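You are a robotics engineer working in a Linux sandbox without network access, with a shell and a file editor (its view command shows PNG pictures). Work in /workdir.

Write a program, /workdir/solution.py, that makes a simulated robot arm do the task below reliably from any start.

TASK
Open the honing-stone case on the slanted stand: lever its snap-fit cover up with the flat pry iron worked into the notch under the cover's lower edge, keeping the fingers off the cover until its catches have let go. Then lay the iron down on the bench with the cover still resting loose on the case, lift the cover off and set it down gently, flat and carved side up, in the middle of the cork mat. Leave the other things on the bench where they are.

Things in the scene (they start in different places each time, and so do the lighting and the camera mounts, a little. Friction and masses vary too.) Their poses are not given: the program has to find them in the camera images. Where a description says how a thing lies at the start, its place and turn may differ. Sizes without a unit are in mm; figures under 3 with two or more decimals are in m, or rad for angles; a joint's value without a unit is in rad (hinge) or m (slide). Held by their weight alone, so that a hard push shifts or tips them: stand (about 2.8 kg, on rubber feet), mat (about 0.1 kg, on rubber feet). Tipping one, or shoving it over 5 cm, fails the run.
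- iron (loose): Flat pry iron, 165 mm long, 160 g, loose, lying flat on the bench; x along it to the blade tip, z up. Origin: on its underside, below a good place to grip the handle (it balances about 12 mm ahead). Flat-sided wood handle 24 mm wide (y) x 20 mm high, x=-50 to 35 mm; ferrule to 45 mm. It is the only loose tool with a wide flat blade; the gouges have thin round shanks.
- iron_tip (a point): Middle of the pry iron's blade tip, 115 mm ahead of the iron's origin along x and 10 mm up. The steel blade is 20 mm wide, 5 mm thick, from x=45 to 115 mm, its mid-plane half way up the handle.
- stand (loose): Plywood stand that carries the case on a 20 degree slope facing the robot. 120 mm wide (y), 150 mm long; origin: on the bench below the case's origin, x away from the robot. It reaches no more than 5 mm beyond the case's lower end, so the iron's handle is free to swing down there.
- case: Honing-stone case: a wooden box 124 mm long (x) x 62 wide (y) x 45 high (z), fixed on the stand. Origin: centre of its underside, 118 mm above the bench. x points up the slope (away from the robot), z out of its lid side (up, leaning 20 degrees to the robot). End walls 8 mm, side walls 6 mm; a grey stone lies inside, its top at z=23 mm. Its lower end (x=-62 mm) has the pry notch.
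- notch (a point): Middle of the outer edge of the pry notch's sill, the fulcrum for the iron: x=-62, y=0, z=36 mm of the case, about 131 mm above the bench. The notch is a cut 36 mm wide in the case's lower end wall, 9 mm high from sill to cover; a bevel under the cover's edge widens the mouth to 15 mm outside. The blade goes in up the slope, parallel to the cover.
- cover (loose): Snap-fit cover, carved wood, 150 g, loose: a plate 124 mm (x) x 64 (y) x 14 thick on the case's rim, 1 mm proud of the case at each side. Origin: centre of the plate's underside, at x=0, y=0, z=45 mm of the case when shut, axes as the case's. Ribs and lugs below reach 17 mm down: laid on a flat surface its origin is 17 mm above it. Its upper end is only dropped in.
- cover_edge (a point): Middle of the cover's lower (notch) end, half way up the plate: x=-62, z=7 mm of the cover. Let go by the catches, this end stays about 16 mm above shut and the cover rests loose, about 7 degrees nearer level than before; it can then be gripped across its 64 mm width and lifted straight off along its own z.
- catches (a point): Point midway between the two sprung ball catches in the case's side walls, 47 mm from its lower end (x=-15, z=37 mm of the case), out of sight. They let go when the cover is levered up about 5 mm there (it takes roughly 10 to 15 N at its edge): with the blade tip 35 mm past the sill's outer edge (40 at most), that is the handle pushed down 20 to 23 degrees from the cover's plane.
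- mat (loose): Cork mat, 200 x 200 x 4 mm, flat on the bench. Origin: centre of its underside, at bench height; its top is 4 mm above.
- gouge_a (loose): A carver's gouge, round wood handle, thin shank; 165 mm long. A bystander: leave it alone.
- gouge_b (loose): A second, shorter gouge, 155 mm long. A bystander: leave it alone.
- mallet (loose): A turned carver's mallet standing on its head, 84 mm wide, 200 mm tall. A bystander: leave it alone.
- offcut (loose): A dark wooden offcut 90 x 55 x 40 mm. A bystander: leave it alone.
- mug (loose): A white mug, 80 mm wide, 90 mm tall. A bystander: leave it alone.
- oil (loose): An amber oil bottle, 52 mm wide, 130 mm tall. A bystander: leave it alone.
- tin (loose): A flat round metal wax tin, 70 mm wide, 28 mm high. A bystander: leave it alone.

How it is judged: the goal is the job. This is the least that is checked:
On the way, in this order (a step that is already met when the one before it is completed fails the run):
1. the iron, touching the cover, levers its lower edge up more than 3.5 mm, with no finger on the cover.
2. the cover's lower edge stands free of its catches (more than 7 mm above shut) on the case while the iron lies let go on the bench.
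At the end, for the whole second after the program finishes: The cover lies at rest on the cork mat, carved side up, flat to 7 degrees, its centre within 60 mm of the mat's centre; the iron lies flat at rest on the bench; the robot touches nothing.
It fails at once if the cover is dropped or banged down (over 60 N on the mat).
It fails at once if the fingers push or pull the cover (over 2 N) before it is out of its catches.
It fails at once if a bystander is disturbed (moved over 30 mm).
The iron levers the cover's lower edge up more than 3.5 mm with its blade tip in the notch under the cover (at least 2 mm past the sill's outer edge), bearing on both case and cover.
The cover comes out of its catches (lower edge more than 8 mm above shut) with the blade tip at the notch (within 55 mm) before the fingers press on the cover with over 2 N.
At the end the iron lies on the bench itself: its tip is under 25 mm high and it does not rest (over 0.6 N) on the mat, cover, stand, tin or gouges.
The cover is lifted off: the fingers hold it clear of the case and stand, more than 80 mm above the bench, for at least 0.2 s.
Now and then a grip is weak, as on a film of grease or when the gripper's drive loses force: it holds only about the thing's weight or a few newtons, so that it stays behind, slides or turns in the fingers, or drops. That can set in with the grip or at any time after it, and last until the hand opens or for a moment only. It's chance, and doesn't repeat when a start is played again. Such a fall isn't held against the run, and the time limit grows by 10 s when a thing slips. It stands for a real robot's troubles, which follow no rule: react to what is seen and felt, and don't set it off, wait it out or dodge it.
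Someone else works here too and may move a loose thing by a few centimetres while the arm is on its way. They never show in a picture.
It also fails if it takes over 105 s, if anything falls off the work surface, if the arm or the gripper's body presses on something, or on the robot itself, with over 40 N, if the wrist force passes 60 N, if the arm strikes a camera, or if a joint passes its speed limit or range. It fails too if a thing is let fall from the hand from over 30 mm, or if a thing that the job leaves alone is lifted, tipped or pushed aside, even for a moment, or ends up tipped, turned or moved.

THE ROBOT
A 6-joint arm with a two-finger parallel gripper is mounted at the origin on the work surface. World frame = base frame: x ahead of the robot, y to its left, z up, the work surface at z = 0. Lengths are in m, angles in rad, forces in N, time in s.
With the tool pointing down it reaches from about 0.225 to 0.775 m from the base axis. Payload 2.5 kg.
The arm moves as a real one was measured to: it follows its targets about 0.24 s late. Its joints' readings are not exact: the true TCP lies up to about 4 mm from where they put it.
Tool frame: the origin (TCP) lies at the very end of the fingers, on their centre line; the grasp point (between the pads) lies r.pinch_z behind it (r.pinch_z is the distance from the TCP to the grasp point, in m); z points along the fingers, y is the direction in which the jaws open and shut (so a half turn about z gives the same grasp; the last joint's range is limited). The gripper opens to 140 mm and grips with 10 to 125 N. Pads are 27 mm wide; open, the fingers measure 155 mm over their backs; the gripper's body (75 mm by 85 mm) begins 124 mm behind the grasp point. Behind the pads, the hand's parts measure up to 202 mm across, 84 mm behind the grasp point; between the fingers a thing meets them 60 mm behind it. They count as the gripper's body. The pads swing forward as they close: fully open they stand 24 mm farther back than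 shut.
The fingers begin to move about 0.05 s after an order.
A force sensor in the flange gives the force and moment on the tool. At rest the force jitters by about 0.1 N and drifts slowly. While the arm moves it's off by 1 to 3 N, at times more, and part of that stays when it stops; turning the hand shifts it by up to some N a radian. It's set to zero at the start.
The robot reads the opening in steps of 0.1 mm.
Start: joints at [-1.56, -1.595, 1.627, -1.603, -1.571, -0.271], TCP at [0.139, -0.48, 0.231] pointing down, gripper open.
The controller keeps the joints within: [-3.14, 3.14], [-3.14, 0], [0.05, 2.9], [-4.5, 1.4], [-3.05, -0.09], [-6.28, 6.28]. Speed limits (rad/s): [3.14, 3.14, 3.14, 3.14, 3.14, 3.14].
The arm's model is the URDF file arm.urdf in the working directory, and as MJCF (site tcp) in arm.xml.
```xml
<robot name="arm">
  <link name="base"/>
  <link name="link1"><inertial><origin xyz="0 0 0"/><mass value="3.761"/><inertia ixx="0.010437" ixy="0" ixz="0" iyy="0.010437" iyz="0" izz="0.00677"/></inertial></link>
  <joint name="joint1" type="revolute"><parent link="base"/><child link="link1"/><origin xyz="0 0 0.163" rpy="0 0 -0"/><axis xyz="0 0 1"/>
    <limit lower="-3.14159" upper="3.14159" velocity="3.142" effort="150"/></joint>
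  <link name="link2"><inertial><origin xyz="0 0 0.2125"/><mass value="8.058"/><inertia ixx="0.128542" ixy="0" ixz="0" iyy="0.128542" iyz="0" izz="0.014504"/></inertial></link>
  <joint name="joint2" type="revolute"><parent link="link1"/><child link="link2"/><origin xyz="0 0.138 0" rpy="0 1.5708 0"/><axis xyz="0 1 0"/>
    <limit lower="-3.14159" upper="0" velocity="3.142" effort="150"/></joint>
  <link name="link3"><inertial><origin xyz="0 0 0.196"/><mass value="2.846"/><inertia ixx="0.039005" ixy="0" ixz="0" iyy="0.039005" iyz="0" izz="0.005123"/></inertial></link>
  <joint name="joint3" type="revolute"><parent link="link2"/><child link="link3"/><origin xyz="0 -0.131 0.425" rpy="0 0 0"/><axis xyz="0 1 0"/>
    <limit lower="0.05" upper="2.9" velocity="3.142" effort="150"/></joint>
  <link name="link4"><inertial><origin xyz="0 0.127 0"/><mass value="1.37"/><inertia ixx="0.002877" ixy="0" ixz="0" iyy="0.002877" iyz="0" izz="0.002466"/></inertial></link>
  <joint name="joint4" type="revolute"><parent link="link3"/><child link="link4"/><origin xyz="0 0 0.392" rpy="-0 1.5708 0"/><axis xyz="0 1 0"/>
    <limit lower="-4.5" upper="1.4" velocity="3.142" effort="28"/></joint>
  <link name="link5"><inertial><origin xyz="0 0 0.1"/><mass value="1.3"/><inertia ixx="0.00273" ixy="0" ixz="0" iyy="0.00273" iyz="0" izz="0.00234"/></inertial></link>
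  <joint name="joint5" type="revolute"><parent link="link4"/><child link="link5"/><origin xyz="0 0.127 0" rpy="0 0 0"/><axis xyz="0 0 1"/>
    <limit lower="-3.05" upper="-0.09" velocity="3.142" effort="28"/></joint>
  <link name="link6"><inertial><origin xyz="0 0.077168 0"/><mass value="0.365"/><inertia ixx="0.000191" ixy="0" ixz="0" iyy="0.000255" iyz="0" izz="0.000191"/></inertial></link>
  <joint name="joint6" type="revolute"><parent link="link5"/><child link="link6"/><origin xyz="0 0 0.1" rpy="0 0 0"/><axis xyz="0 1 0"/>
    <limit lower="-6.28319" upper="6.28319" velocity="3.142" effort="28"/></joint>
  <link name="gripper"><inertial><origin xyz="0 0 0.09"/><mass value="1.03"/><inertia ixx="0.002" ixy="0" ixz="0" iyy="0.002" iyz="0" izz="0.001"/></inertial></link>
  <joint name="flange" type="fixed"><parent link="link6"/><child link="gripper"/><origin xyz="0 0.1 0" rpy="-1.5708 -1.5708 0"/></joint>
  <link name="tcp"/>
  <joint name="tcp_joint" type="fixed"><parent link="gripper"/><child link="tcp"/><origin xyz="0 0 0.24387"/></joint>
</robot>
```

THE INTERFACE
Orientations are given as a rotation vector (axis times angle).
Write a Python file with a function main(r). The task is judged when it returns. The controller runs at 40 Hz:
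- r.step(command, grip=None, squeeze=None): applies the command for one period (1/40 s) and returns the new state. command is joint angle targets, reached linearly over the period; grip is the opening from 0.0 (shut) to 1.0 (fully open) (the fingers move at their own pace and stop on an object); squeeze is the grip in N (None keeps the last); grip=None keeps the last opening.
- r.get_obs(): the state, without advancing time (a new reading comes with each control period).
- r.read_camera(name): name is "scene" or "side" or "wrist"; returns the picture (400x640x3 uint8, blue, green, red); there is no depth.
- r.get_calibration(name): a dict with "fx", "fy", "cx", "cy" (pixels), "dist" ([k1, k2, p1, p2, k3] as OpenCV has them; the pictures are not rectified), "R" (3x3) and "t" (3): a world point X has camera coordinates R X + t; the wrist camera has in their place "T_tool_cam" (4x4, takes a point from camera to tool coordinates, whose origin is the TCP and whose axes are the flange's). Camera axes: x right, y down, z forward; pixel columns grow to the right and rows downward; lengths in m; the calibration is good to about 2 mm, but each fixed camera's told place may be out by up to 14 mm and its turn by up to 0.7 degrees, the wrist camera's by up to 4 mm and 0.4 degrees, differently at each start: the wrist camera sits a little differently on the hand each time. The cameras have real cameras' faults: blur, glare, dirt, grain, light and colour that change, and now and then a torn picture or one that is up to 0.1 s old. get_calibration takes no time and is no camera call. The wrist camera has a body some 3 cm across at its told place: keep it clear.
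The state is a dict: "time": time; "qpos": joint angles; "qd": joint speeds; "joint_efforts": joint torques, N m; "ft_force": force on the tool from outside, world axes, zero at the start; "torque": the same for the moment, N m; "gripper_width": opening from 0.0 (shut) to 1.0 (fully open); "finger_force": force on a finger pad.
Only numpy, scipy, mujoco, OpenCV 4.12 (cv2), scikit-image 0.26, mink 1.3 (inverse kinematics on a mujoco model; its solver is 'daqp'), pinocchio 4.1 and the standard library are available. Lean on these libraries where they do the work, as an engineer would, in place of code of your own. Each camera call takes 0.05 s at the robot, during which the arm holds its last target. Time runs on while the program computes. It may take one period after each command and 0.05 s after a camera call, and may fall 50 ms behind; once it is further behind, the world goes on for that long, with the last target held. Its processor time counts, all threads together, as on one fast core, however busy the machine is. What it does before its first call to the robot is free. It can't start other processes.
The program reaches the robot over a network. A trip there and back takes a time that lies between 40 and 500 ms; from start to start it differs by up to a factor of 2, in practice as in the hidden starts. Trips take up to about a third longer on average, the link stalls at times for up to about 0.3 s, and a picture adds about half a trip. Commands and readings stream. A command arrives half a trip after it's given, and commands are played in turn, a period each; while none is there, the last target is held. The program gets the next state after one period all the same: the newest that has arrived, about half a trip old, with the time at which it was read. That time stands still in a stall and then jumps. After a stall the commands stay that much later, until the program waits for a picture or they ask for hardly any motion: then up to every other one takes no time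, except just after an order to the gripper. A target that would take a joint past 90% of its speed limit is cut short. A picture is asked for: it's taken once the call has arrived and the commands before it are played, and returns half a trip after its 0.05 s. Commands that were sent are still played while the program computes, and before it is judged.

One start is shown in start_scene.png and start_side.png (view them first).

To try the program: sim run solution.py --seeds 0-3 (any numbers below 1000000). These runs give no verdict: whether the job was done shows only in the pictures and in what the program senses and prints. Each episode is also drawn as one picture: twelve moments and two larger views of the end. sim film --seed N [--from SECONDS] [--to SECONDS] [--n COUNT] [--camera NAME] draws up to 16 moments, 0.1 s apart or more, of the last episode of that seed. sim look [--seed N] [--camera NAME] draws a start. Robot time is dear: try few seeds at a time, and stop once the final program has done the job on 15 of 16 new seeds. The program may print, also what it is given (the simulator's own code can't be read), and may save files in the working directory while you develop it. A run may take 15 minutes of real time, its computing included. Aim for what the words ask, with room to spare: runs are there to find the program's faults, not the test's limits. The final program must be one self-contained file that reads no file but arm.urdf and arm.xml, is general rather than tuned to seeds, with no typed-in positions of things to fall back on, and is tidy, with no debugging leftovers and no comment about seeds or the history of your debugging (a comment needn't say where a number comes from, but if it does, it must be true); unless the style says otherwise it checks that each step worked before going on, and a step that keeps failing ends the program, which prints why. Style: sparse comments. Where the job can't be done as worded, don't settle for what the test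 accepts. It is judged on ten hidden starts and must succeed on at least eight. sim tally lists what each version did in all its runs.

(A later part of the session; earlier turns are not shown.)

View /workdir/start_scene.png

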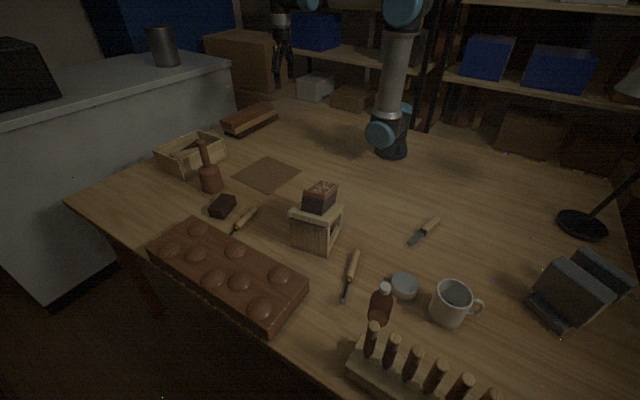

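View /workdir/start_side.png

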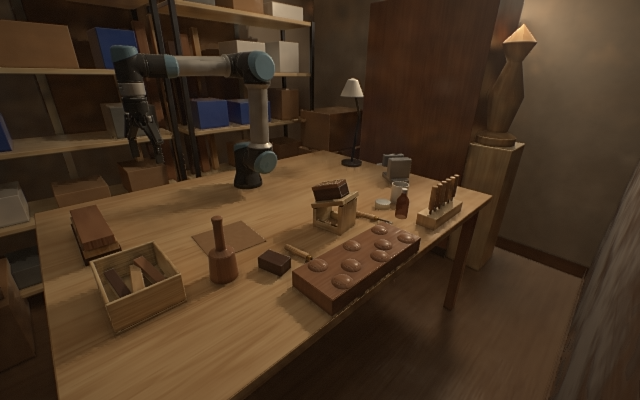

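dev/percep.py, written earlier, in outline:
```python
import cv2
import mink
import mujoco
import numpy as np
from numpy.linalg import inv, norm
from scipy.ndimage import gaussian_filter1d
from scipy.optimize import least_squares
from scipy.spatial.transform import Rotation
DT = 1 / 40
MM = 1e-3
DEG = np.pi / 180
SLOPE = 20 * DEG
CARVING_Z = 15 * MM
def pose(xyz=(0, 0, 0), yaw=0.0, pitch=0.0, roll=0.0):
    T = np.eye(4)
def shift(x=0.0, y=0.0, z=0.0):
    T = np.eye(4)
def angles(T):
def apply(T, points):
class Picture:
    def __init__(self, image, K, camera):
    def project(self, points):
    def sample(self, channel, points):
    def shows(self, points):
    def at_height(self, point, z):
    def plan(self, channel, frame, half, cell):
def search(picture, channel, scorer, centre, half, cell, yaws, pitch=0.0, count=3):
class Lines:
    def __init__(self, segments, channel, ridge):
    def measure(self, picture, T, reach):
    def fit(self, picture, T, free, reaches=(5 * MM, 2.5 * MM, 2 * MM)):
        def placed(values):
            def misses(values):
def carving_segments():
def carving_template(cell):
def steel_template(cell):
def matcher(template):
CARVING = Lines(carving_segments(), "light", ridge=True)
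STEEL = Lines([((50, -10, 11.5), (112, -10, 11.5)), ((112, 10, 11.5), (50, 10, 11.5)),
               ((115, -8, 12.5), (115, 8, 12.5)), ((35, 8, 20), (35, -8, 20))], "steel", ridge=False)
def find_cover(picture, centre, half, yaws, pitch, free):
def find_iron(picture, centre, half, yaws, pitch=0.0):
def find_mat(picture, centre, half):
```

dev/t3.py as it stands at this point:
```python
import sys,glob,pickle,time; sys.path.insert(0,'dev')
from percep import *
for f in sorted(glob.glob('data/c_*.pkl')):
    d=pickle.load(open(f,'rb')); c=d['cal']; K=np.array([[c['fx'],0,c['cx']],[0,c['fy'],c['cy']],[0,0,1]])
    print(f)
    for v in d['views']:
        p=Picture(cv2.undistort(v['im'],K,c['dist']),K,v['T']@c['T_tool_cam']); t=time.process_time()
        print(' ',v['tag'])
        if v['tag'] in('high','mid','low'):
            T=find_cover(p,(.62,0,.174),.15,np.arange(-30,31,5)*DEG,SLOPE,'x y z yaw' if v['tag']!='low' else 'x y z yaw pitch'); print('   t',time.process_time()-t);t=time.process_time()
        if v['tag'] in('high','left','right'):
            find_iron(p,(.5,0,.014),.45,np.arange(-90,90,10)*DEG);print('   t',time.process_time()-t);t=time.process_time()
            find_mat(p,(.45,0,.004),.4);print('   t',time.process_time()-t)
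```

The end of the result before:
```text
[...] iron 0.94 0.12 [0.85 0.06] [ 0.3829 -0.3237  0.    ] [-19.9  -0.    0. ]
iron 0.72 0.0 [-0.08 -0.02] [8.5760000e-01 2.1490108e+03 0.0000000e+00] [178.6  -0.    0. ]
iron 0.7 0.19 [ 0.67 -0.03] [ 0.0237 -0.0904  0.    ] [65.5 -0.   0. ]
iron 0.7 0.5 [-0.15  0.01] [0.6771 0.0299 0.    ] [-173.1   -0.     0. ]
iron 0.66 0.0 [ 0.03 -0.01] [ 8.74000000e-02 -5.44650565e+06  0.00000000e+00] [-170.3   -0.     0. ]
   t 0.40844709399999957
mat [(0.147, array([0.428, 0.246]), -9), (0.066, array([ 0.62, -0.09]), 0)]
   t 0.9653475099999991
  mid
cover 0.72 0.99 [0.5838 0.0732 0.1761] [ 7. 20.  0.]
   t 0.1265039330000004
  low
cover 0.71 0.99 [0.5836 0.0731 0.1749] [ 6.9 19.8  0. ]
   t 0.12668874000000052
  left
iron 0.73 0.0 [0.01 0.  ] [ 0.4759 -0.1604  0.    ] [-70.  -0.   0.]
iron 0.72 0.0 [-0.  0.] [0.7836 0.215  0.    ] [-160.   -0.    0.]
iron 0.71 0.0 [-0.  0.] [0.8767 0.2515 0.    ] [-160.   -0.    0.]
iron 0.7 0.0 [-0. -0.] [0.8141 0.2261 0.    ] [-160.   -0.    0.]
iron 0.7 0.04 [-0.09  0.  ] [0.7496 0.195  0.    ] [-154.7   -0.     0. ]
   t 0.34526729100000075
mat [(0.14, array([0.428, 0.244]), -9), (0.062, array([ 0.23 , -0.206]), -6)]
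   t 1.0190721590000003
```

```bash
cd /workdir && cat > dev/t4.py <<'E'
import sys,glob,pickle,time; sys.path.insert(0,'dev')
from percep import *
np.set_printoptions(precision=2,suppress=True,linewidth=200)
f=sorted(glob.glob('data/c_*.pkl'))[3]
d=pickle.load(open(f,'rb')); c=d['cal']; K=np.array([[c['fx'],0,c['cx']],[0,c['fy'],c['cy']],[0,0,1]])
v=d['views'][0]
p=Picture(cv2.undistort(v['im'],K,c['dist']),K,v['T']@c['T_tool_cam'])
T=pose((0.3846,-0.3224,0),-19.4*DEG)
seen,con=STEEL.measure(p,T,.003)
print(con); print((seen-p.project(apply(T,STEEL.points))).T)
u,vv=seen[5].astype(int); print(p.steel[vv,u-22:u+8]); print(p.light[vv,u-22:u+8])
E
python3 dev/t4.py
```

```text
[0.12 0.11 0.12 0.12 0.13 0.13 0.12 0.12 0.12 0.12 0.13 0.14 0.13 0.13 0.12 0.12 0.13 0.12 0.12 0.12 0.12 0.12 0.11 0.13 0.13 0.13]
[[ 0.68  0.64  0.77  0.58  0.94  0.81  0.65  0.77  0.6   0.69 -0.76 -0.66 -0.62 -0.82 -0.7  -0.9  -0.93 -0.79 -0.98 -0.88  0.   -0.01 -0.01  0.    0.01  0.  ]
 [ 0.03  0.03  0.03  0.02  0.04  0.03  0.03  0.03  0.02  0.03 -0.03 -0.03 -0.03 -0.03 -0.03 -0.04 -0.04 -0.03 -0.04 -0.03 -0.04  0.07  0.13 -0.03 -0.14 -0.04]]
[-0.21 -0.2  -0.21 -0.21 -0.2  -0.18 -0.13 -0.05 -0.01  0.01  0.02  0.03  0.03  0.03  0.03  0.02  0.03  0.02  0.03  0.02  0.01 -0.02 -0.07 -0.16 -0.2  -0.21 -0.21 -0.21 -0.22 -0.22]
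[5.01 5.03 5.   4.94 4.85 4.73 4.69 4.81 5.08 5.16 5.13 5.14 5.13 5.13 5.12 5.13 5.11 5.12 5.14 5.16 5.17 5.1  4.79 4.48 4.54 4.63 4.72 4.77 4.79 4.8 ]
```

```bash
cd /workdir && cat > solution.py <<'E'
"""Pry the cover off the honing-stone case with the flat iron and set it on the cork mat."""
import cv2
import mink
import mujoco
import numpy as np
from numpy.linalg import inv, norm
from scipy.ndimage import gaussian_filter1d
from scipy.optimize import least_squares
from scipy.spatial.transform import Rotation

DT = 1 / 40
MM = 1e-3
DEG = np.pi / 180


def pose(xyz=(0, 0, 0), yaw=0.0, pitch=0.0, roll=0.0):
    """Rigid transform; a positive pitch raises the x axis."""
    T = np.eye(4)
    T[:3, :3] = Rotation.from_euler("ZYX", [yaw, -pitch, roll]).as_matrix()
    T[:3, 3] = xyz
    return T


def shift(x=0.0, y=0.0, z=0.0):
    T = np.eye(4)
    T[:3, 3] = x, y, z
    return T


def angles(T):
    yaw, pitch, roll = Rotation.from_matrix(T[:3, :3]).as_euler("ZYX")
    return np.array([yaw, -pitch, roll])


def apply(T, points):
    return np.asarray(points) @ T[:3, :3].T + T[:3, 3]


def at_height(T, z):
    return shift(z=z - T[2, 3]) @ T


def gap(A, B):
    """Distance and angle between two poses."""
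    return norm(A[:3, 3] - B[:3, 3]), Rotation.from_matrix(A[:3, :3].T @ B[:3, :3]).magnitude()


SLOPE = 20 * DEG
SHUT_COVER_Z = 0.118 + 0.045 * np.cos(SLOPE)
SILL = shift(x=-62 * MM, z=-9 * MM)  # in the shut cover's frame
CARVING_Z = 15 * MM
BLADE_END = shift(x=115 * MM, z=7.5 * MM)  # underside of the tip, in the iron's frame
COVER_ON_MAT_Z = 21 * MM

DOWN = pose(roll=np.pi)
# The hand leans towards the blade, so that the wrist stays clear of the base while levering.
IRON_GRIP = pose((10 * MM, 0, 7 * MM), pitch=-14 * DEG) @ DOWN
COVER_GRIP = shift(z=-7 * MM) @ DOWN
SURVEY = pose((0.42, 0, 0.55), pitch=0.1) @ DOWN
TRAVEL_Z = 0.26
DEPTH = 34 * MM


class Setback(Exception):
    """A step did not work out; it may be tried again."""


# Seeing

class Picture:
    """An undistorted picture with the pose it was taken from."""

    def __init__(self, image, K, camera):
        self.eye = camera[:3, 3]
        self.P = K @ inv(camera)[:3]
        self.colour = image.astype(np.float32)
        blue, _, red = cv2.split(self.colour)
        self.light = np.log(cv2.cvtColor(self.colour, cv2.COLOR_BGR2GRAY) + 10)
        self.steel = (blue - red) / (blue + red + 10)

    def project(self, points):
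        p = apply(self.P, points)
        return p[..., :2] / p[..., 2:]

    def sample(self, channel, points):
        return cv2.remap(channel, self.project(points).astype(np.float32), None, cv2.INTER_LINEAR,
                         borderMode=cv2.BORDER_REPLICATE)

    def shows(self, points):
        u, v = np.moveaxis(self.project(points), -1, 0)
        return (u > 2) & (u < self.light.shape[1] - 3) & (v > 2) & (v < self.light.shape[0] - 3)

    def sighted(self, point, z):
        """The place at height z on the line of sight through a point."""
        ray = point - self.eye
        return self.eye + ray * (z - self.eye[2]) / ray[2]

    def plan(self, channel, frame, half, cell):
        """Square view straight onto a frame's xy plane: columns run along x, rows along y."""
        n = int(half / cell)
        grid = np.array([[cell, 0, -n * cell], [0, cell, -n * cell], [0, 0, 0], [0, 0, 1]])
        return cv2.warpPerspective(channel, self.P @ frame @ grid, (2 * n + 1, 2 * n + 1),
                                   flags=cv2.INTER_LINEAR | cv2.WARP_INVERSE_MAP,
                                   borderValue=cv2.mean(channel))


def search(picture, channel, scorer, centre, half, cell, yaws, pitch=0.0, count=3):
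    """The best few distinct (score, pose) of a flat pattern at the height of centre."""
    hits = []
    for yaw in yaws:
        frame = pose(centre, yaw, pitch)
        score = scorer(picture.plan(channel, frame, half, cell))
        for _ in range(count):
            _, best, _, spot = cv2.minMaxLoc(score)
            cv2.circle(score, spot, int(0.03 / cell), -1, -1)
            xy = (np.array(spot) - (np.array(score.shape[::-1]) - 1) / 2) * cell
            hits.append((best, picture.sighted(apply(frame, [*xy, 0]), centre[2]), yaw))
    distinct = []
    for score, point, yaw in sorted(hits, key=lambda hit: -hit[0]):
        if len(distinct) < count and all(norm(point - T[:3, 3]) > 0.03 for _, T in distinct):
            distinct.append((score, pose(point, yaw, pitch)))
    return distinct


def matcher(template, floor):
    """Normalised correlation with a template, damped where the picture varies by less than floor."""
    template = (template - template.mean()) / (template.std() * template.size)
    h, w = template.shape

    def scorer(plan):
        plan = plan - plan.mean()
        variance = cv2.blur(plan * plan, (w, h)) - cv2.blur(plan, (w, h)) ** 2
        spread = np.sqrt(variance[h // 2:-(h // 2), w // 2:-(w // 2)] + floor ** 2)
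        return cv2.matchTemplate(plan, template, cv2.TM_CCORR) / spread

    return scorer


class Lines:
    """Line segments of a thing (in mm), seen as bright ridges or as edges that are bright on their left."""

    def __init__(self, segments, channel, ridge):
        self.channel, self.ridge = channel, ridge
        points, along, index = [], [], []
        for i, (a, b) in enumerate(np.array(segments, float) * MM):
            n = max(3, round(norm(b - a) / (6 * MM)))
            points += [a + (b - a) * (k + 0.5) / n for k in range(n)]
            along += [(b - a) / norm(b - a)] * n
            index += [i] * n
        self.points, self.along, self.index = np.array(points), np.array(along), np.array(index)
        self.across = np.cross([0, 0, 1], self.along)

    def measure(self, picture, T, reach):
        """Pixels at which the lines are seen within reach of where pose T puts them, and their contrast."""
        step = 0.25 * MM
        offsets = np.arange(-reach - 3 * MM, reach + 3.1 * MM, step)
        rays = self.points[:, None] + offsets[:, None] * self.across[:, None]
        channel = getattr(picture, self.channel)
        profile = np.mean([picture.sample(channel, apply(T, rays + d * MM * self.along[:, None]))
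                           for d in (-1.5, 0, 1.5)], axis=0)
        profile -= profile.mean(1, keepdims=True)
        if self.ridge:
            response = -60 * gaussian_filter1d(profile, 5, order=2, mode="nearest")
        else:
            response = 10 * gaussian_filter1d(profile, 3, order=1, mode="nearest")
        k = response[:, 12:-12].argmax(1) + 12
        a, b, c = (response[np.arange(len(k)), k + d] for d in (-1, 0, 1))
        offset = offsets[k] + step * np.clip(0.5 * (c - a) / np.maximum(2 * b - a - c, 1e-9), -1, 1)
        seen = apply(T, self.points + offset[:, None] * self.across)
        return picture.project(seen), b * picture.shows(seen)

    def fit(self, picture, T, free, reach=4 * MM):
        """Refine the parts of pose T named in free; also returns the share of each line that was found."""
        state = np.r_[T[:3, 3], angles(T), 0]
        free = ["x y z yaw pitch roll swell".split().index(name) for name in free.split()]

        def misses(values):
            state[free] = values
            model = apply(pose(state[:3], *state[3:6]), self.points - state[6] * self.across)
            return np.r_[strong * ((picture.project(model) - seen) * normal).sum(1), 0.02 * (values - start) / MM]

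        for reach in (reach, 3 * MM, 2.5 * MM):
            seen, contrast = self.measure(picture, T, reach)
            strong = contrast > max(0.3 * np.median(contrast), 0.02)
            tangent = picture.project(apply(T, self.points + MM * self.along)) - picture.project(apply(T, self.points))
            normal = tangent[:, ::-1] * [1, -1] / (tangent ** 2).sum(1, keepdims=True)
            start = state[free]
            result = least_squares(misses, start, loss="soft_l1", f_scale=0.4, x_scale="jac", ftol=1e-3, max_nfev=12)
            state[free] = result.x
            T = pose(state[:3], *state[3:6])
        found = strong & (np.abs(result.fun[:len(strong)]) < 0.9)
        return T, np.bincount(self.index, found) / np.bincount(self.index)


def carving_segments():
    """The cover's carving in mm: a bead along each side, a rosette of eight spokes and two of six."""
    segments = [((-52, y, 0), (52, y, 0)) for y in (-27, 27)]
    for x, spokes, first, length in ((0, 8, 0, 21), (-40, 6, 30, 13), (40, 6, 30, 13)):
        for angle in (first + np.arange(spokes) * 360 / spokes) * DEG:
            segments.append([(x + r * np.cos(angle), r * np.sin(angle), 0) for r in (5, length)])
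    return segments


def carving_template(cell):
    """The carving, drawn at eight pixels a millimetre and reduced to the cell size."""
    size = np.array([2 * round(half / cell) + 1 for half in (0.054, 0.030)])
    image = np.zeros(np.round(size[::-1] * cell / MM * 8).astype(int), np.float32)
    for segment in carving_segments():
        a, b = np.round(np.array(segment)[:, :2] * 8 + np.array(image.shape[::-1]) / 2).astype(int).tolist()
        cv2.line(image, a, b, 1, 24)
    return cv2.GaussianBlur(cv2.resize(image, size.tolist(), interpolation=cv2.INTER_AREA), (0, 0), 0.6)


def steel_template(cell):
    """Blade and ferrule, 80 x 20 mm, with wood all round."""
    h, w = round(0.024 / cell), round(0.052 / cell)
    y, x = np.ogrid[-h:h + 1, -w:w + 1]
    return (np.clip(0.040 / cell - abs(x) + 0.5, 0, 1) * np.clip(0.0105 / cell - abs(y) + 0.5, 0, 1)).astype(np.float32)


CARVING = Lines(carving_segments(), "light", ridge=True)
STEEL = Lines([((50, -10, 11), (112, -10, 11)), ((112, 10, 11), (50, 10, 11)),
               ((115, -8, 12.5), (115, 8, 12.5)), ((35, 8, 19), (35, -8, 19))], "steel", ridge=False)


def find_cover(picture, centre, half, yaws, pitch, free):
    """Pose of the cover, its carving being within half of centre, or None."""
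    cell = 1.5 * MM
    fine = picture.light - cv2.GaussianBlur(picture.light, (0, 0), 5)
    scorer = matcher(carving_template(cell), 0.03)
    for score, T in search(picture, fine, scorer, centre, half + 0.06, cell, yaws, pitch):
        T, found = CARVING.fit(picture, T, free)
        print('   cover', round(score, 2), found.mean().round(2), T[:3, 3].round(4), (angles(T) / DEG).round(1)) #DEV
        if found.mean() > 0.7:
            return T @ shift(z=-CARVING_Z)
    return None


def find_iron(picture, centre, half, yaws, pitch=0.0):
    """Pose of the iron, the middle of its steel being within half of centre, or None."""
    cell = 2.5 * MM
    joint = np.array([[(x, y, 4) for y in (-5, 0, 5)] for x in (-33, -35, -37, -45, -50, -55)]) * MM
    scorer = matcher(steel_template(cell), 0.03)
    for score, T in search(picture, picture.steel, scorer, centre, half + 0.06, cell, yaws, pitch, count=4):
        # The handle is at the end where the dark ferrule meets bright wood.
        ways = [T, pose(T[:3, 3], angles(T)[0] + np.pi, pitch)]
        steps = [np.diff(picture.sample(picture.light, apply(way, joint)).reshape(2, -1).mean(1))[0] for way in ways]
        T, found = STEEL.fit(picture, ways[np.argmax(steps)] @ shift(x=-75 * MM, z=-14 * MM), "x y yaw swell")
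        print('   iron', round(score, 2), found.round(2), np.round(steps, 2), T[:3, 3].round(4), (angles(T) / DEG).round(1)) #DEV
        if score > 0.55 and max(steps) > 0.2 and found[:2].min() > 0.6 and found[2:].max() > 0.6:
            return T
    return None


def find_mat(picture, centre, half, stand):
    """Middle of the mat's top: a plain 200 mm square whose four sides all show. None if there is none."""
    cell = 4 * MM
    n = round(0.1 / cell)
    logs = np.log(cv2.GaussianBlur(picture.colour, (0, 0), 0.5 * cell * 360 / picture.eye[2]) + 10)
    channels = cv2.transform(logs, np.array([[0.2, 0.5, 0.3], [0, -3, 3], [-2, 2, 0]]))

    def scorer(plan):
        sides, clutter = [], []
        for image in (plan, cv2.transpose(plan)):
            slope = np.clip(cv2.Sobel(image, -1, 1, 0, scale=0.25), -0.12, 0.12)
            mean = cv2.blur(slope, (1, 2 * n - 3))
            edge = cv2.dilate(cv2.sqrt(cv2.transform(mean * mean, np.ones((1, 3)))), np.ones((1, 3)))
            sides.append(edge[n:-n, :-2 * n] * edge[n:-n, 2 * n:])
            clutter.append(cv2.blur(np.abs(slope[..., 0]), (2 * n - 7, 2 * n - 7))[n:-n, n:-n])
        return (sides[0] * sides[1].T) ** 0.25 - (clutter[0] + clutter[1].T) / 2

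    hits = search(picture, channels, scorer, centre, half + 0.1, cell, np.arange(-45, 45, 4.5) * DEG)
    print('   mat', [(round(s, 3), T[:2, 3].round(3), round(angles(T)[0] / DEG)) for s, T in hits]) #DEV
    for score, T in hits:
        if score > 0.03 and norm(T[:2, 3] - stand[:2, 3]) > 0.15:
            return T[:3, 3]
    return None


# Moving

class Arm:
    def __init__(self, r):
        self.r = r
        self.configuration = mink.Configuration(mujoco.MjModel.from_xml_path("arm.xml"))
        self.task = mink.FrameTask("tcp", "site", position_cost=1.0, orientation_cost=0.3)
        lens = r.get_calibration("wrist")
        self.K = np.array([[lens["fx"], 0, lens["cx"]], [0, lens["fy"], lens["cy"]], [0, 0, 1]])
        self.mount = np.array(lens["T_tool_cam"])
        self.undistort = cv2.initUndistortRectifyMap(self.K, np.array(lens["dist"]), None, self.K, (640, 400),
                                                     cv2.CV_32FC1)
        self.state = r.get_obs()
        self.q = np.array(self.state["qpos"])
        self.target = self.forward(self.q)
        self.opening, self.squeeze = 0.14, 40
        self.zero = np.zeros(3)

    def forward(self, q):
        self.configuration.update(np.array(q))
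        return self.configuration.get_transform_frame_to_world("tcp", "site").as_matrix()

    @property
    def tool(self):
        return self.forward(self.state["qpos"])

    @property
    def width(self):
        return 0.14 * self.state["gripper_width"]

    @property
    def force(self):
        return self.state["ft_force"] - self.zero

    def step(self, target=None):
        if target is not None:
            self.configuration.update(self.q)
            self.task.set_target(mink.SE3.from_matrix(target))
            for _ in range(2):
                self.configuration.integrate_inplace(mink.solve_ik(self.configuration, [self.task], 1, "daqp", 1e-7), 1)
            self.q, self.target = self.configuration.q.copy(), target
        self.state = self.r.step(self.q, grip=self.opening / 0.14, squeeze=self.squeeze)

    def wait(self, seconds):
        for _ in range(round(seconds / DT)):
            self.step()

    def settle(self):
        """Wait until the readings show that the arm has come to rest."""
        for _ in range(round(1.5 / DT)):
            if np.abs(self.state["qpos"] - self.q).max() < 1e-3 and np.abs(self.state["qd"]).max() < 0.004:
                return
            self.step()

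    def tare(self):
        self.settle()
        self.zero = np.array(self.state["ft_force"])

    def follow(self, path, seconds, limit=None):
        """Run through path(0..1), starting and stopping smoothly; gives up if the force passes limit."""
        n = int(np.ceil(seconds / DT))
        for u in np.arange(1, n + 1) / n:
            self.step(path(u ** 3 * (10 - 15 * u + 6 * u * u)))
            if limit and norm(self.force) > limit:
                self.move(self.tool)
                raise Setback("the hand met an unexpected force")

    def line(self, goal):
        start = self.target
        turn = Rotation.from_matrix(start[:3, :3].T @ goal[:3, :3]).as_rotvec()

        def path(u):
            T = start + u * (goal - start)
            T[:3, :3] = start[:3, :3] @ Rotation.from_rotvec(u * turn).as_matrix()
            return T

        return path

    def move(self, goal, speed=0.3, limit=None):
        distance, angle = gap(self.target, goal)
        seconds = max(distance / speed, angle / 0.8, 2.2 * np.sqrt(distance), 1.2 * np.sqrt(angle), 0.15)
        self.follow(self.line(goal), seconds, limit)

    def feel(self, direction, distance, force, lead=1.5 * MM, speed=0.012):
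        """Creep along direction, at most lead ahead of the readings, and stop where force resists.

        Returns the distance to that place, or None if nothing was met."""
        start, sent = self.target, 0.0
        for _ in range(round((2 + distance / lead) / DT)):
            reached = (self.tool[:3, 3] - start[:3, 3]) @ direction
            if -self.force @ direction > force:
                self.step(shift(*reached * direction) @ start)
                return reached
            if reached > distance - 0.2 * MM:
                break
            sent = max(sent, min(sent + speed * DT, reached + lead, distance))
            self.step(shift(*sent * direction) @ start)
        return None

    def grip(self, opening, squeeze=None):
        """Set the fingers and wait until they have arrived or stopped on something."""
        self.opening, self.squeeze = opening, squeeze or self.squeeze
        before, widths = self.width, []
        for _ in range(round(2.0 / DT)):
            self.step()
            if not widths or self.state["time"] > widths[-1][0]:
                widths.append((self.state["time"], self.width))
            stopped = len(widths) > 5 and abs(widths[-6][1] - self.width) < 0.3 * MM
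            if abs(self.width - opening) < MM or stopped and abs(self.width - before) > 3 * MM:
                return

    def look(self):
        self.wait(0.4)
        for _ in range(4):
            image = self.r.read_camera("wrist")
            self.state = self.r.get_obs()
            if np.abs(self.state["qd"]).max() < 0.012:
                break
            self.settle()
        return Picture(cv2.remap(image, *self.undistort, cv2.INTER_CUBIC), self.K, self.tool @ self.mount)


# The job

class Job:
    def __init__(self, r):
        self.arm = Arm(r)

    def say(self, text):
        print(f"{self.arm.state['time']:5.1f} s: {text}")

    def travel(self, goal):
        """Go to a pose over the top of everything on the bench."""
        arm = self.arm
        if norm(goal[:2, 3] - arm.target[:2, 3]) > 0.08:
            if arm.target[2, 3] < TRAVEL_Z - 0.03:
                arm.move(at_height(arm.target, TRAVEL_Z))
            if goal[2, 3] < TRAVEL_Z - 0.03:
                arm.move(at_height(goal, TRAVEL_Z))
        arm.move(goal)

    def run(self):
        arm = self.arm
        arm.opening = 0.06
        arm.move(SURVEY)
        picture = arm.look()
        cover = find_cover(picture, (0.6, 0, SHUT_COVER_Z + 0.014), 0.2, np.arange(-35, 36, 5) * DEG, SLOPE, "x y yaw")
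        iron = find_iron(picture, (0.5, 0, 0.014), 0.45, np.arange(-90, 90, 10) * DEG)
        mat = find_mat(picture, (0.45, 0, 0.004), 0.4, cover)
        self.say("surveyed")
        arm.move(at_height(iron @ IRON_GRIP, 0.12))
        iron = find_iron(arm.look(), apply(iron, (0.075, 0, 0.014)), 0.07, angles(iron)[0] + np.arange(-40, 41, 10) * DEG)
        arm.move(at_height(iron @ IRON_GRIP, 0.04))
        iron = find_iron(arm.look(), apply(iron, (0.075, 0, 0.014)), 0.07, angles(iron)[0] + np.arange(-40, 41, 10) * DEG)
        arm.tare()
        arm.move(iron @ IRON_GRIP, 0.05, 20)
        arm.settle()
        arm.grip(0, 100)
        self.say(f"gripped {arm.width} {arm.state['finger_force']} {arm.force}")
        picture = arm.look()
        home = arm.target
        iron = find_iron(picture, apply(iron, (0.075, 0, 0.014)), 0.02, [angles(iron)[0]])
        held = inv(arm.tool) @ iron
        print((held @ IRON_GRIP).round(4))
        self.travel(cover @ shift(-0.08, -0.048, 0.045) @ inv(held))
        picture = arm.look()
        cover = find_cover(picture, apply(cover, (0, 0, CARVING_Z)), 0.06, angles(cover)[0] + np.arange(-15, 16, 5) * DEG, SLOPE, "x y z yaw")
        T, found = STEEL.fit(picture, arm.tool @ held, "x y yaw swell")
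        print(found, (inv(arm.tool @ held) @ T).round(4))
        dz = cover[2, 3] - SHUT_COVER_Z
        print('dz', dz)
        cover = find_cover(picture, (*apply(cover, (0, 0, CARVING_Z))[:2], SHUT_COVER_Z + CARVING_Z * np.cos(SLOPE)), 0.02, [angles(cover)[0]], SLOPE, "x y yaw")
        blade = lambda x, z, a=0.0: cover @ SILL @ pose((0, 0, z), pitch=a) @ shift(x=x) @ inv(held @ BLADE_END)
        arm.move(blade(-0.02, 0.05))
        arm.move(blade(-0.012, 0.003))
        arm.look()
        arm.tare()
        arm.move(blade(0.005, 0.003), 0.02, 8)
        arm.settle()
        print('entered', arm.force)
        arm.tare()
        d = arm.feel(-cover[:3, 2], 0.008, 2.0)
        self.say(f"sill {d}")
        z0 = 0.003 - d
        arm.move(blade(0.005, z0 + 0.002))
        arm.move(blade(DEPTH, z0 + 0.002), 0.025, 12)
        arm.move(blade(DEPTH, z0))
        arm.look()
        self.say(f"in {arm.force}")
        arm.follow(lambda u: blade(DEPTH, z0, u * 26 * DEG), 3, 35)
        arm.look()
        self.say(f"levered {arm.force}")
        arm.follow(lambda u: blade(DEPTH, z0 + u * 0.002, (1 - u) * 26 * DEG), 1.2, 35)
        arm.move(blade(-0.02, z0 + 0.002), 0.06, 20)
        arm.move(blade(-0.02, 0.07))
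        arm.move(cover @ shift(-0.08, -0.048, 0.055) @ inv(held))
        picture = arm.look()
        cover = find_cover(picture, apply(cover, (0, 0, CARVING_Z + 0.004)), 0.03, [angles(cover)[0]], SLOPE - 3 * DEG, "x y z yaw pitch roll")
        T, found = STEEL.fit(picture, arm.tool @ held, "x y yaw swell")
        print(found, (inv(arm.tool @ held) @ T).round(4))
        self.travel(shift(z=0.004) @ home)
        arm.tare()
        d = arm.feel(np.array([0, 0, -1.]), 0.008, 2.0)
        self.say(f"bench {d}")
        arm.grip(0.05)
        arm.move(shift(z=0.05) @ home)
        arm.opening = 0.1
        self.travel(cover @ shift(x=0.01, z=0.06) @ COVER_GRIP)
        picture = arm.look()
        cover = find_cover(picture, apply(cover, (0, 0, CARVING_Z)), 0.05, [angles(cover)[0]], angles(cover)[1], "x y z yaw pitch roll")
        side = held[1, 3]
        grip = cover @ shift(z=-dz) @ COVER_GRIP @ shift(y=-side)
        arm.tare()
        arm.move(grip, 0.06, 15)
        arm.look()
        arm.grip(0, 40)
        self.say(f"gripped {arm.width} {arm.state['finger_force']} {arm.force}")
        arm.look()
        arm.move(grip @ shift(z=-0.04), 0.04, 30)
        arm.look()
        yaw = np.arctan2(mat[1], mat[0])
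        place = pose((*mat[:2], COVER_ON_MAT_Z), yaw) @ COVER_GRIP
        self.travel(shift(z=0.006) @ place)
        arm.tare()
        d = arm.feel(np.array([0, 0, -1.]), 0.012, 2.0)
        self.say(f"mat {d}")
        arm.grip(0.1)
        arm.move(shift(z=0.2) @ place)
        picture = arm.look()
        cover = find_cover(picture, (*mat[:2], COVER_ON_MAT_Z + CARVING_Z), 0.05, [yaw], 0, "x y z yaw pitch roll")
        find_mat(picture, mat, 0.06, shift())
        self.say("done")


def main(r):
    cv2.setNumThreads(1)
    Job(r).run()
E
cat > dev/wrap.py <<'E'


_main = main
class _Rec:
    def __init__(s, r):
        s.r = r; s.steps = []; s.pics = []; s.pinch_z = r.pinch_z
    def step(s, q, grip=None, squeeze=None):
        o = s.r.step(q, grip=grip, squeeze=squeeze); s.steps.append((np.array(q), grip, squeeze, o)); return o
    def get_obs(s): return s.r.get_obs()
    def get_calibration(s, n): return s.r.get_calibration(n)
    def read_camera(s, n):
        im = s.r.read_camera(n); s.pics.append((n, im, s.r.get_obs(), len(s.steps))); return im
def main(r):
    import pickle, time, traceback
    np.set_printoptions(suppress=True, linewidth=150)
    rec = _Rec(r)
    name = f'data/r_{int(time.time()*1000)%10**9}.pkl'
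    print('log', name)
    try:
        _main(rec)
    except Exception:
        traceback.print_exc(file=__import__('sys').stdout)
    finally:
        pickle.dump(dict(steps=rec.steps, pics=rec.pics, cal=r.get_calibration('wrist')), open(name, 'wb'))
E
cat > dev/go.sh <<'E'
#!/bin/bash
cd /workdir; cat solution.py ${2:-/dev/null} dev/wrap.py > dev/run.py; sim run dev/run.py --seeds $1
E
chmod +x dev/go.sh
cat > dev/t3.py <<'E'
import sys,glob,pickle,time; sys.path.insert(0,'.')
from solution import *
cv2.setNumThreads(1); np.set_printoptions(suppress=True)
for f in sorted(glob.glob('data/c_*.pkl')):
    d=pickle.load(open(f,'rb')); c=d['cal']; K=np.array([[c['fx'],0,c['cx']],[0,c['fy'],c['cy']],[0,0,1]])
    print(f)
    for v in d['views']:
        p=Picture(cv2.undistort(v['im'],K,c['dist']),K,v['T']@c['T_tool_cam']); t=time.process_time()
        if v['tag'] in('high','low'):
            T=find_cover(p,(.62,0,.174),.15,np.arange(-30,31,5)*DEG,SLOPE,'x y z yaw' if v['tag']!='low' else 'x y z yaw pitch'); print('   t',time.process_time()-t);t=time.process_time()
        if v['tag'] in('high',):
            find_iron(p,(.5,0,.014),.45,np.arange(-90,90,10)*DEG);print('   t',time.process_time()-t);t=time.process_time()
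            find_mat(p,(.45,0,.004),.4,shift());print('   t',time.process_time()-t)
E
python3 dev/t3.py
```

```text
data/c_217320511_41907.pkl
   cover 0.65 0.98 [0.5799 0.0237 0.1743] [-6.6 20.  -0. ]
   t 0.127037442
   iron 0.88 [1. 1. 0. 0.] [ 0.65 -0.06] [0.5104 0.2699 0.    ] [-3.3 -0.   0. ]
   iron 0.71 [0.8  0.7  0.   0.33] [ 0.96 -0.21] [ 0.0436 -0.088   0.    ] [82.3 -0.   0. ]
   iron 0.59 [0.1 0.3 0.  1. ] [-0.08  1.09] [ 0.2816 -0.4516  0.    ] [163.2  -0.    0. ]
   iron 0.58 [0.4  0.9  0.67 0.  ] [-0.1   0.22] [0.5793 0.6787 0.    ] [-125.5   -0.     0. ]
   t 0.3112001149999999
   mat [(0.112, array([ 0.445, -0.289]), 5), (0.078, array([ 0.65 , -0.032]), 0), (0.072, array([0.594, 0.16 ]), 0)]
   t 0.1981363009999999
   cover 0.45 1.0 [0.5808 0.0244 0.1739] [-6.8 20.3  0. ]
   t 0.10453067800000015
data/c_217320584_36630.pkl
   cover 0.6 0.66 [0.6642 0.0203 0.1731] [-5.8 20.   0. ]
   cover 0.35 0.35 [ 0.64   -0.0315  0.1819] [-4.3 20.  -0. ]
   cover 0.3 0.24 [ 0.6169 -0.0295  0.1497] [-6.5 20.  -0. ]
   t 0.15873892900000008
   iron 0.9 [1. 1. 0. 0.] [0.92 0.1 ] [ 0.455  -0.3135  0.    ] [-10.9  -0.    0. ]
   iron 0.58 [0.1 0.5 1.  0. ] [-0.22 -0.12] [0.6108 0.6785 0.    ] [-135.5   -0.     0. ]
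   iron 0.57 [0.5 0.8 0.  0. ] [0.   0.02] [ 0.5759 -0.333   0.    ] [172.6  -0.    0. ]
   iron 0.53 [0.6 0.6 0.  0. ] [-0.06 -0.1 ] [ 0.4867 -0.3199  0.    ] [-10.6  -0.    0. ]
   t 0.27625182000000015
   mat [(0.15, array([0.457, 0.337]), 9), (0.054, array([ 0.662, -0.104]), 0), (0.052, array([0.662, 0.324]), 0)]
   t 0.20697194799999963
   cover 0.49 0.87 [0.663  0.0213 0.1759] [-5.7 19.4 -0. ]
   t 0.08785265899999972
data/c_217323625_44117.pkl
   cover 0.63 0.72 [ 0.6441 -0.0544  0.1796] [-3.2 20.  -0. ]
   t 0.11599012699999989
   iron 0.91 [1. 1. 0. 0.] [1.11 0.08] [ 0.4689 -0.3249  0.    ] [10.4 -0.   0. ]
   iron 0.58 [0.2  0.1  0.   0.33] [0.81 0.14] [ 0.0109 -0.0965  0.    ] [59.5 -0.   0. ]
   iron 0.57 [0.2 0.7 1.  0. ] [-0.04  0.11] [0.5827 0.6772 0.    ] [-129.   -0.    0.]
   iron 0.57 [0.4  0.6  0.33 1.  ] [-0.33  0.04] [-0.0055 -0.2189  0.    ] [-100.5   -0.     0. ]
   t 0.2658187980000002
   mat [(0.122, array([0.462, 0.254]), 5), (0.06, array([0.418, 0.25 ]), 5), (0.059, array([ 0.606, -0.2  ]), 0)]
   t 0.20103239800000017
   cover 0.61 1.0 [ 0.6435 -0.0545  0.1767] [-3.2 19.4  0. ]
   t 0.11434513800000046
data/c_217324106_33809.pkl
   cover 0.69 1.0 [0.5836 0.0716 0.1757] [ 6.9 20.   0. ]
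   t 0.10631233900000048
   iron 0.9 [1.  0.9 0.  0. ] [0.85 0.06] [ 0.3825 -0.3241  0.    ] [-19.7  -0.    0. ]
   iron 0.6 [0.6  0.2  0.33 0.33] [ 0.67 -0.03] [ 0.0247 -0.093   0.    ] [70.3 -0.   0. ]
   iron 0.59 [0.2  0.7  0.67 0.  ] [-0.11  0.19] [0.5857 0.6731 0.    ] [-129.   -0.    0.]
   iron 0.54 [0.6 0.9 1.  0. ] [-0.15  0.01] [0.6789 0.0327 0.    ] [-172.8   -0.     0. ]
   t 0.29236824699999975
   mat [(0.148, array([0.428, 0.242]), -9), (0.077, array([ 0.658, -0.084]), 0), (0.063, array([ 0.61 , -0.088]), 0)]
   t 0.22186207500000066
   cover 0.55 1.0 [0.5837 0.0732 0.1748] [ 6.9 19.8  0. ]
   t 0.11627941199999992
```

```bash
cd /workdir && sed -i 's/self.points - state\[6\] \* self.across)/self.points * [1, 1 + state[6], 1])/; s/0.02 \* (values - start) \/ MM\]/0.5 * (values - start)]/; s/if score > 0.55 and max/if score > 0.65 and max/; s/if found.mean() > 0.7:/if found.mean() > 0.6:/' solution.py && python3 dev/t3.py | grep iron; dev/go.sh 0
```

```text
   iron 0.88 [1.   1.   0.67 0.67] [ 0.65 -0.06] [0.5111 0.2697 0.    ] [-3.1 -0.   0. ]
   iron 0.9 [0.9 1.  0.  0. ] [0.92 0.1 ] [ 0.4558 -0.3138  0.    ] [-10.8  -0.    0. ]
   iron 0.58 [0.1  0.4  0.67 0.  ] [-0.22 -0.12] [0.6081 0.6749 0.    ] [-135.7   -0.     0. ]
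   iron 0.57 [0.3 0.9 0.  0. ] [0.   0.02] [ 0.5629 -0.3305  0.    ] [173.2  -0.    0. ]
   iron 0.53 [0.6 0.6 0.  0. ] [-0.06 -0.1 ] [ 0.4816 -0.3187  0.    ] [-10.8  -0.    0. ]
   iron 0.91 [1. 1. 0. 0.] [1.11 0.08] [ 0.4694 -0.325   0.    ] [10.5 -0.   0. ]
   iron 0.58 [0.3 0.2 0.  0. ] [0.81 0.14] [ 0.0117 -0.0969  0.    ] [60.3 -0.   0. ]
   iron 0.57 [0.3 0.7 1.  0. ] [-0.04  0.11] [0.5836 0.6727 0.    ] [-131.9   -0.     0. ]
   iron 0.57 [0.5  0.5  0.33 0.  ] [-0.33  0.04] [-0.0044 -0.2189  0.    ] [-101.3   -0.     0. ]
   iron 0.9 [1.   0.9  0.33 0.33] [0.85 0.06] [ 0.3828 -0.3243  0.    ] [-19.6  -0.    0. ]
   iron 0.6 [0.5  0.2  0.   0.67] [ 0.67 -0.03] [ 0.0284 -0.0929  0.    ] [73.4 -0.   0. ]
   iron 0.59 [0.1 0.7 1.  0. ] [-0.11  0.19] [0.5823 0.6725 0.    ] [-127.4   -0.     0. ]
   iron 0.54 [0.3 1.  1.  0. ] [-0.15  0.01] [0.6767 0.0324 0.    ] [-172.9   -0.     0. ]
seed 0: ran (4.28 s, 0.17 s of it while the program computed)
  peaks (forces smoothed over 0.04 s; joint_speed as a share of its limit): {'wrist_N': 1.05, 'joint_speed': 0.38}
  printed:
    log data/r_217856954.pkl
       cover 0.58 1.0 [ 0.5739 -0.0573  0.1743] [-12.1  20.    0. ]
       iron 0.83 [1. 1. 0. 0.] [0.58 0.1 ] [ 0.4528 -0.3465  0.    ] [-37.7  -0.    0. ]
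       iron 0.61 [0.6  0.6  0.67 0.  ] [ 0.07 -0.71] [-0.0256  0.0651  0.    ] [16.5 -0.   0. ]
       iron 0.6 [0.5 1.  1.  0. ] [-0.33 -0.01] [ 0.71   -0.0532  0.    ] [-100.2   -0.     0. ]
       iron 0.58 [0.9  0.9  0.   0.67] [-0.   -0.02] [ 0.4324 -0.3329  0.    ] [-36.6  -0.    0. ]
       mat [(0.147, array([0.492, 0.285]), -18), (0.09, array([ 0.242, -0.044]), 0), (0.084, array([ 0.306, -0.044]), 0)]
      2.7 s: surveyed
    Traceback (most recent call last):
      File "/workdir/dev/run.py", line 536, in main
        _main(rec)
        ~~~~~^^^^^
      File "/workdir/dev/run.py", line 516, in main
        Job(r).run()
        ~~~~~~~~~~^^
      File "/workdir/dev/run.py", line 430, in run
        arm.move(at_height(iron @ IRON_GRIP, 0.12))
                           ~~~~~^~~~~~~~~~~
    ValueError: matmul: Input operand 0 does not have enough dimensions (has 0, gufunc core with signature (n?,k),(k,m?)->(n?,m?) requires 1)
seed 0 drawn, picture: /workdir/pics/film_6_0.png
1 run
```

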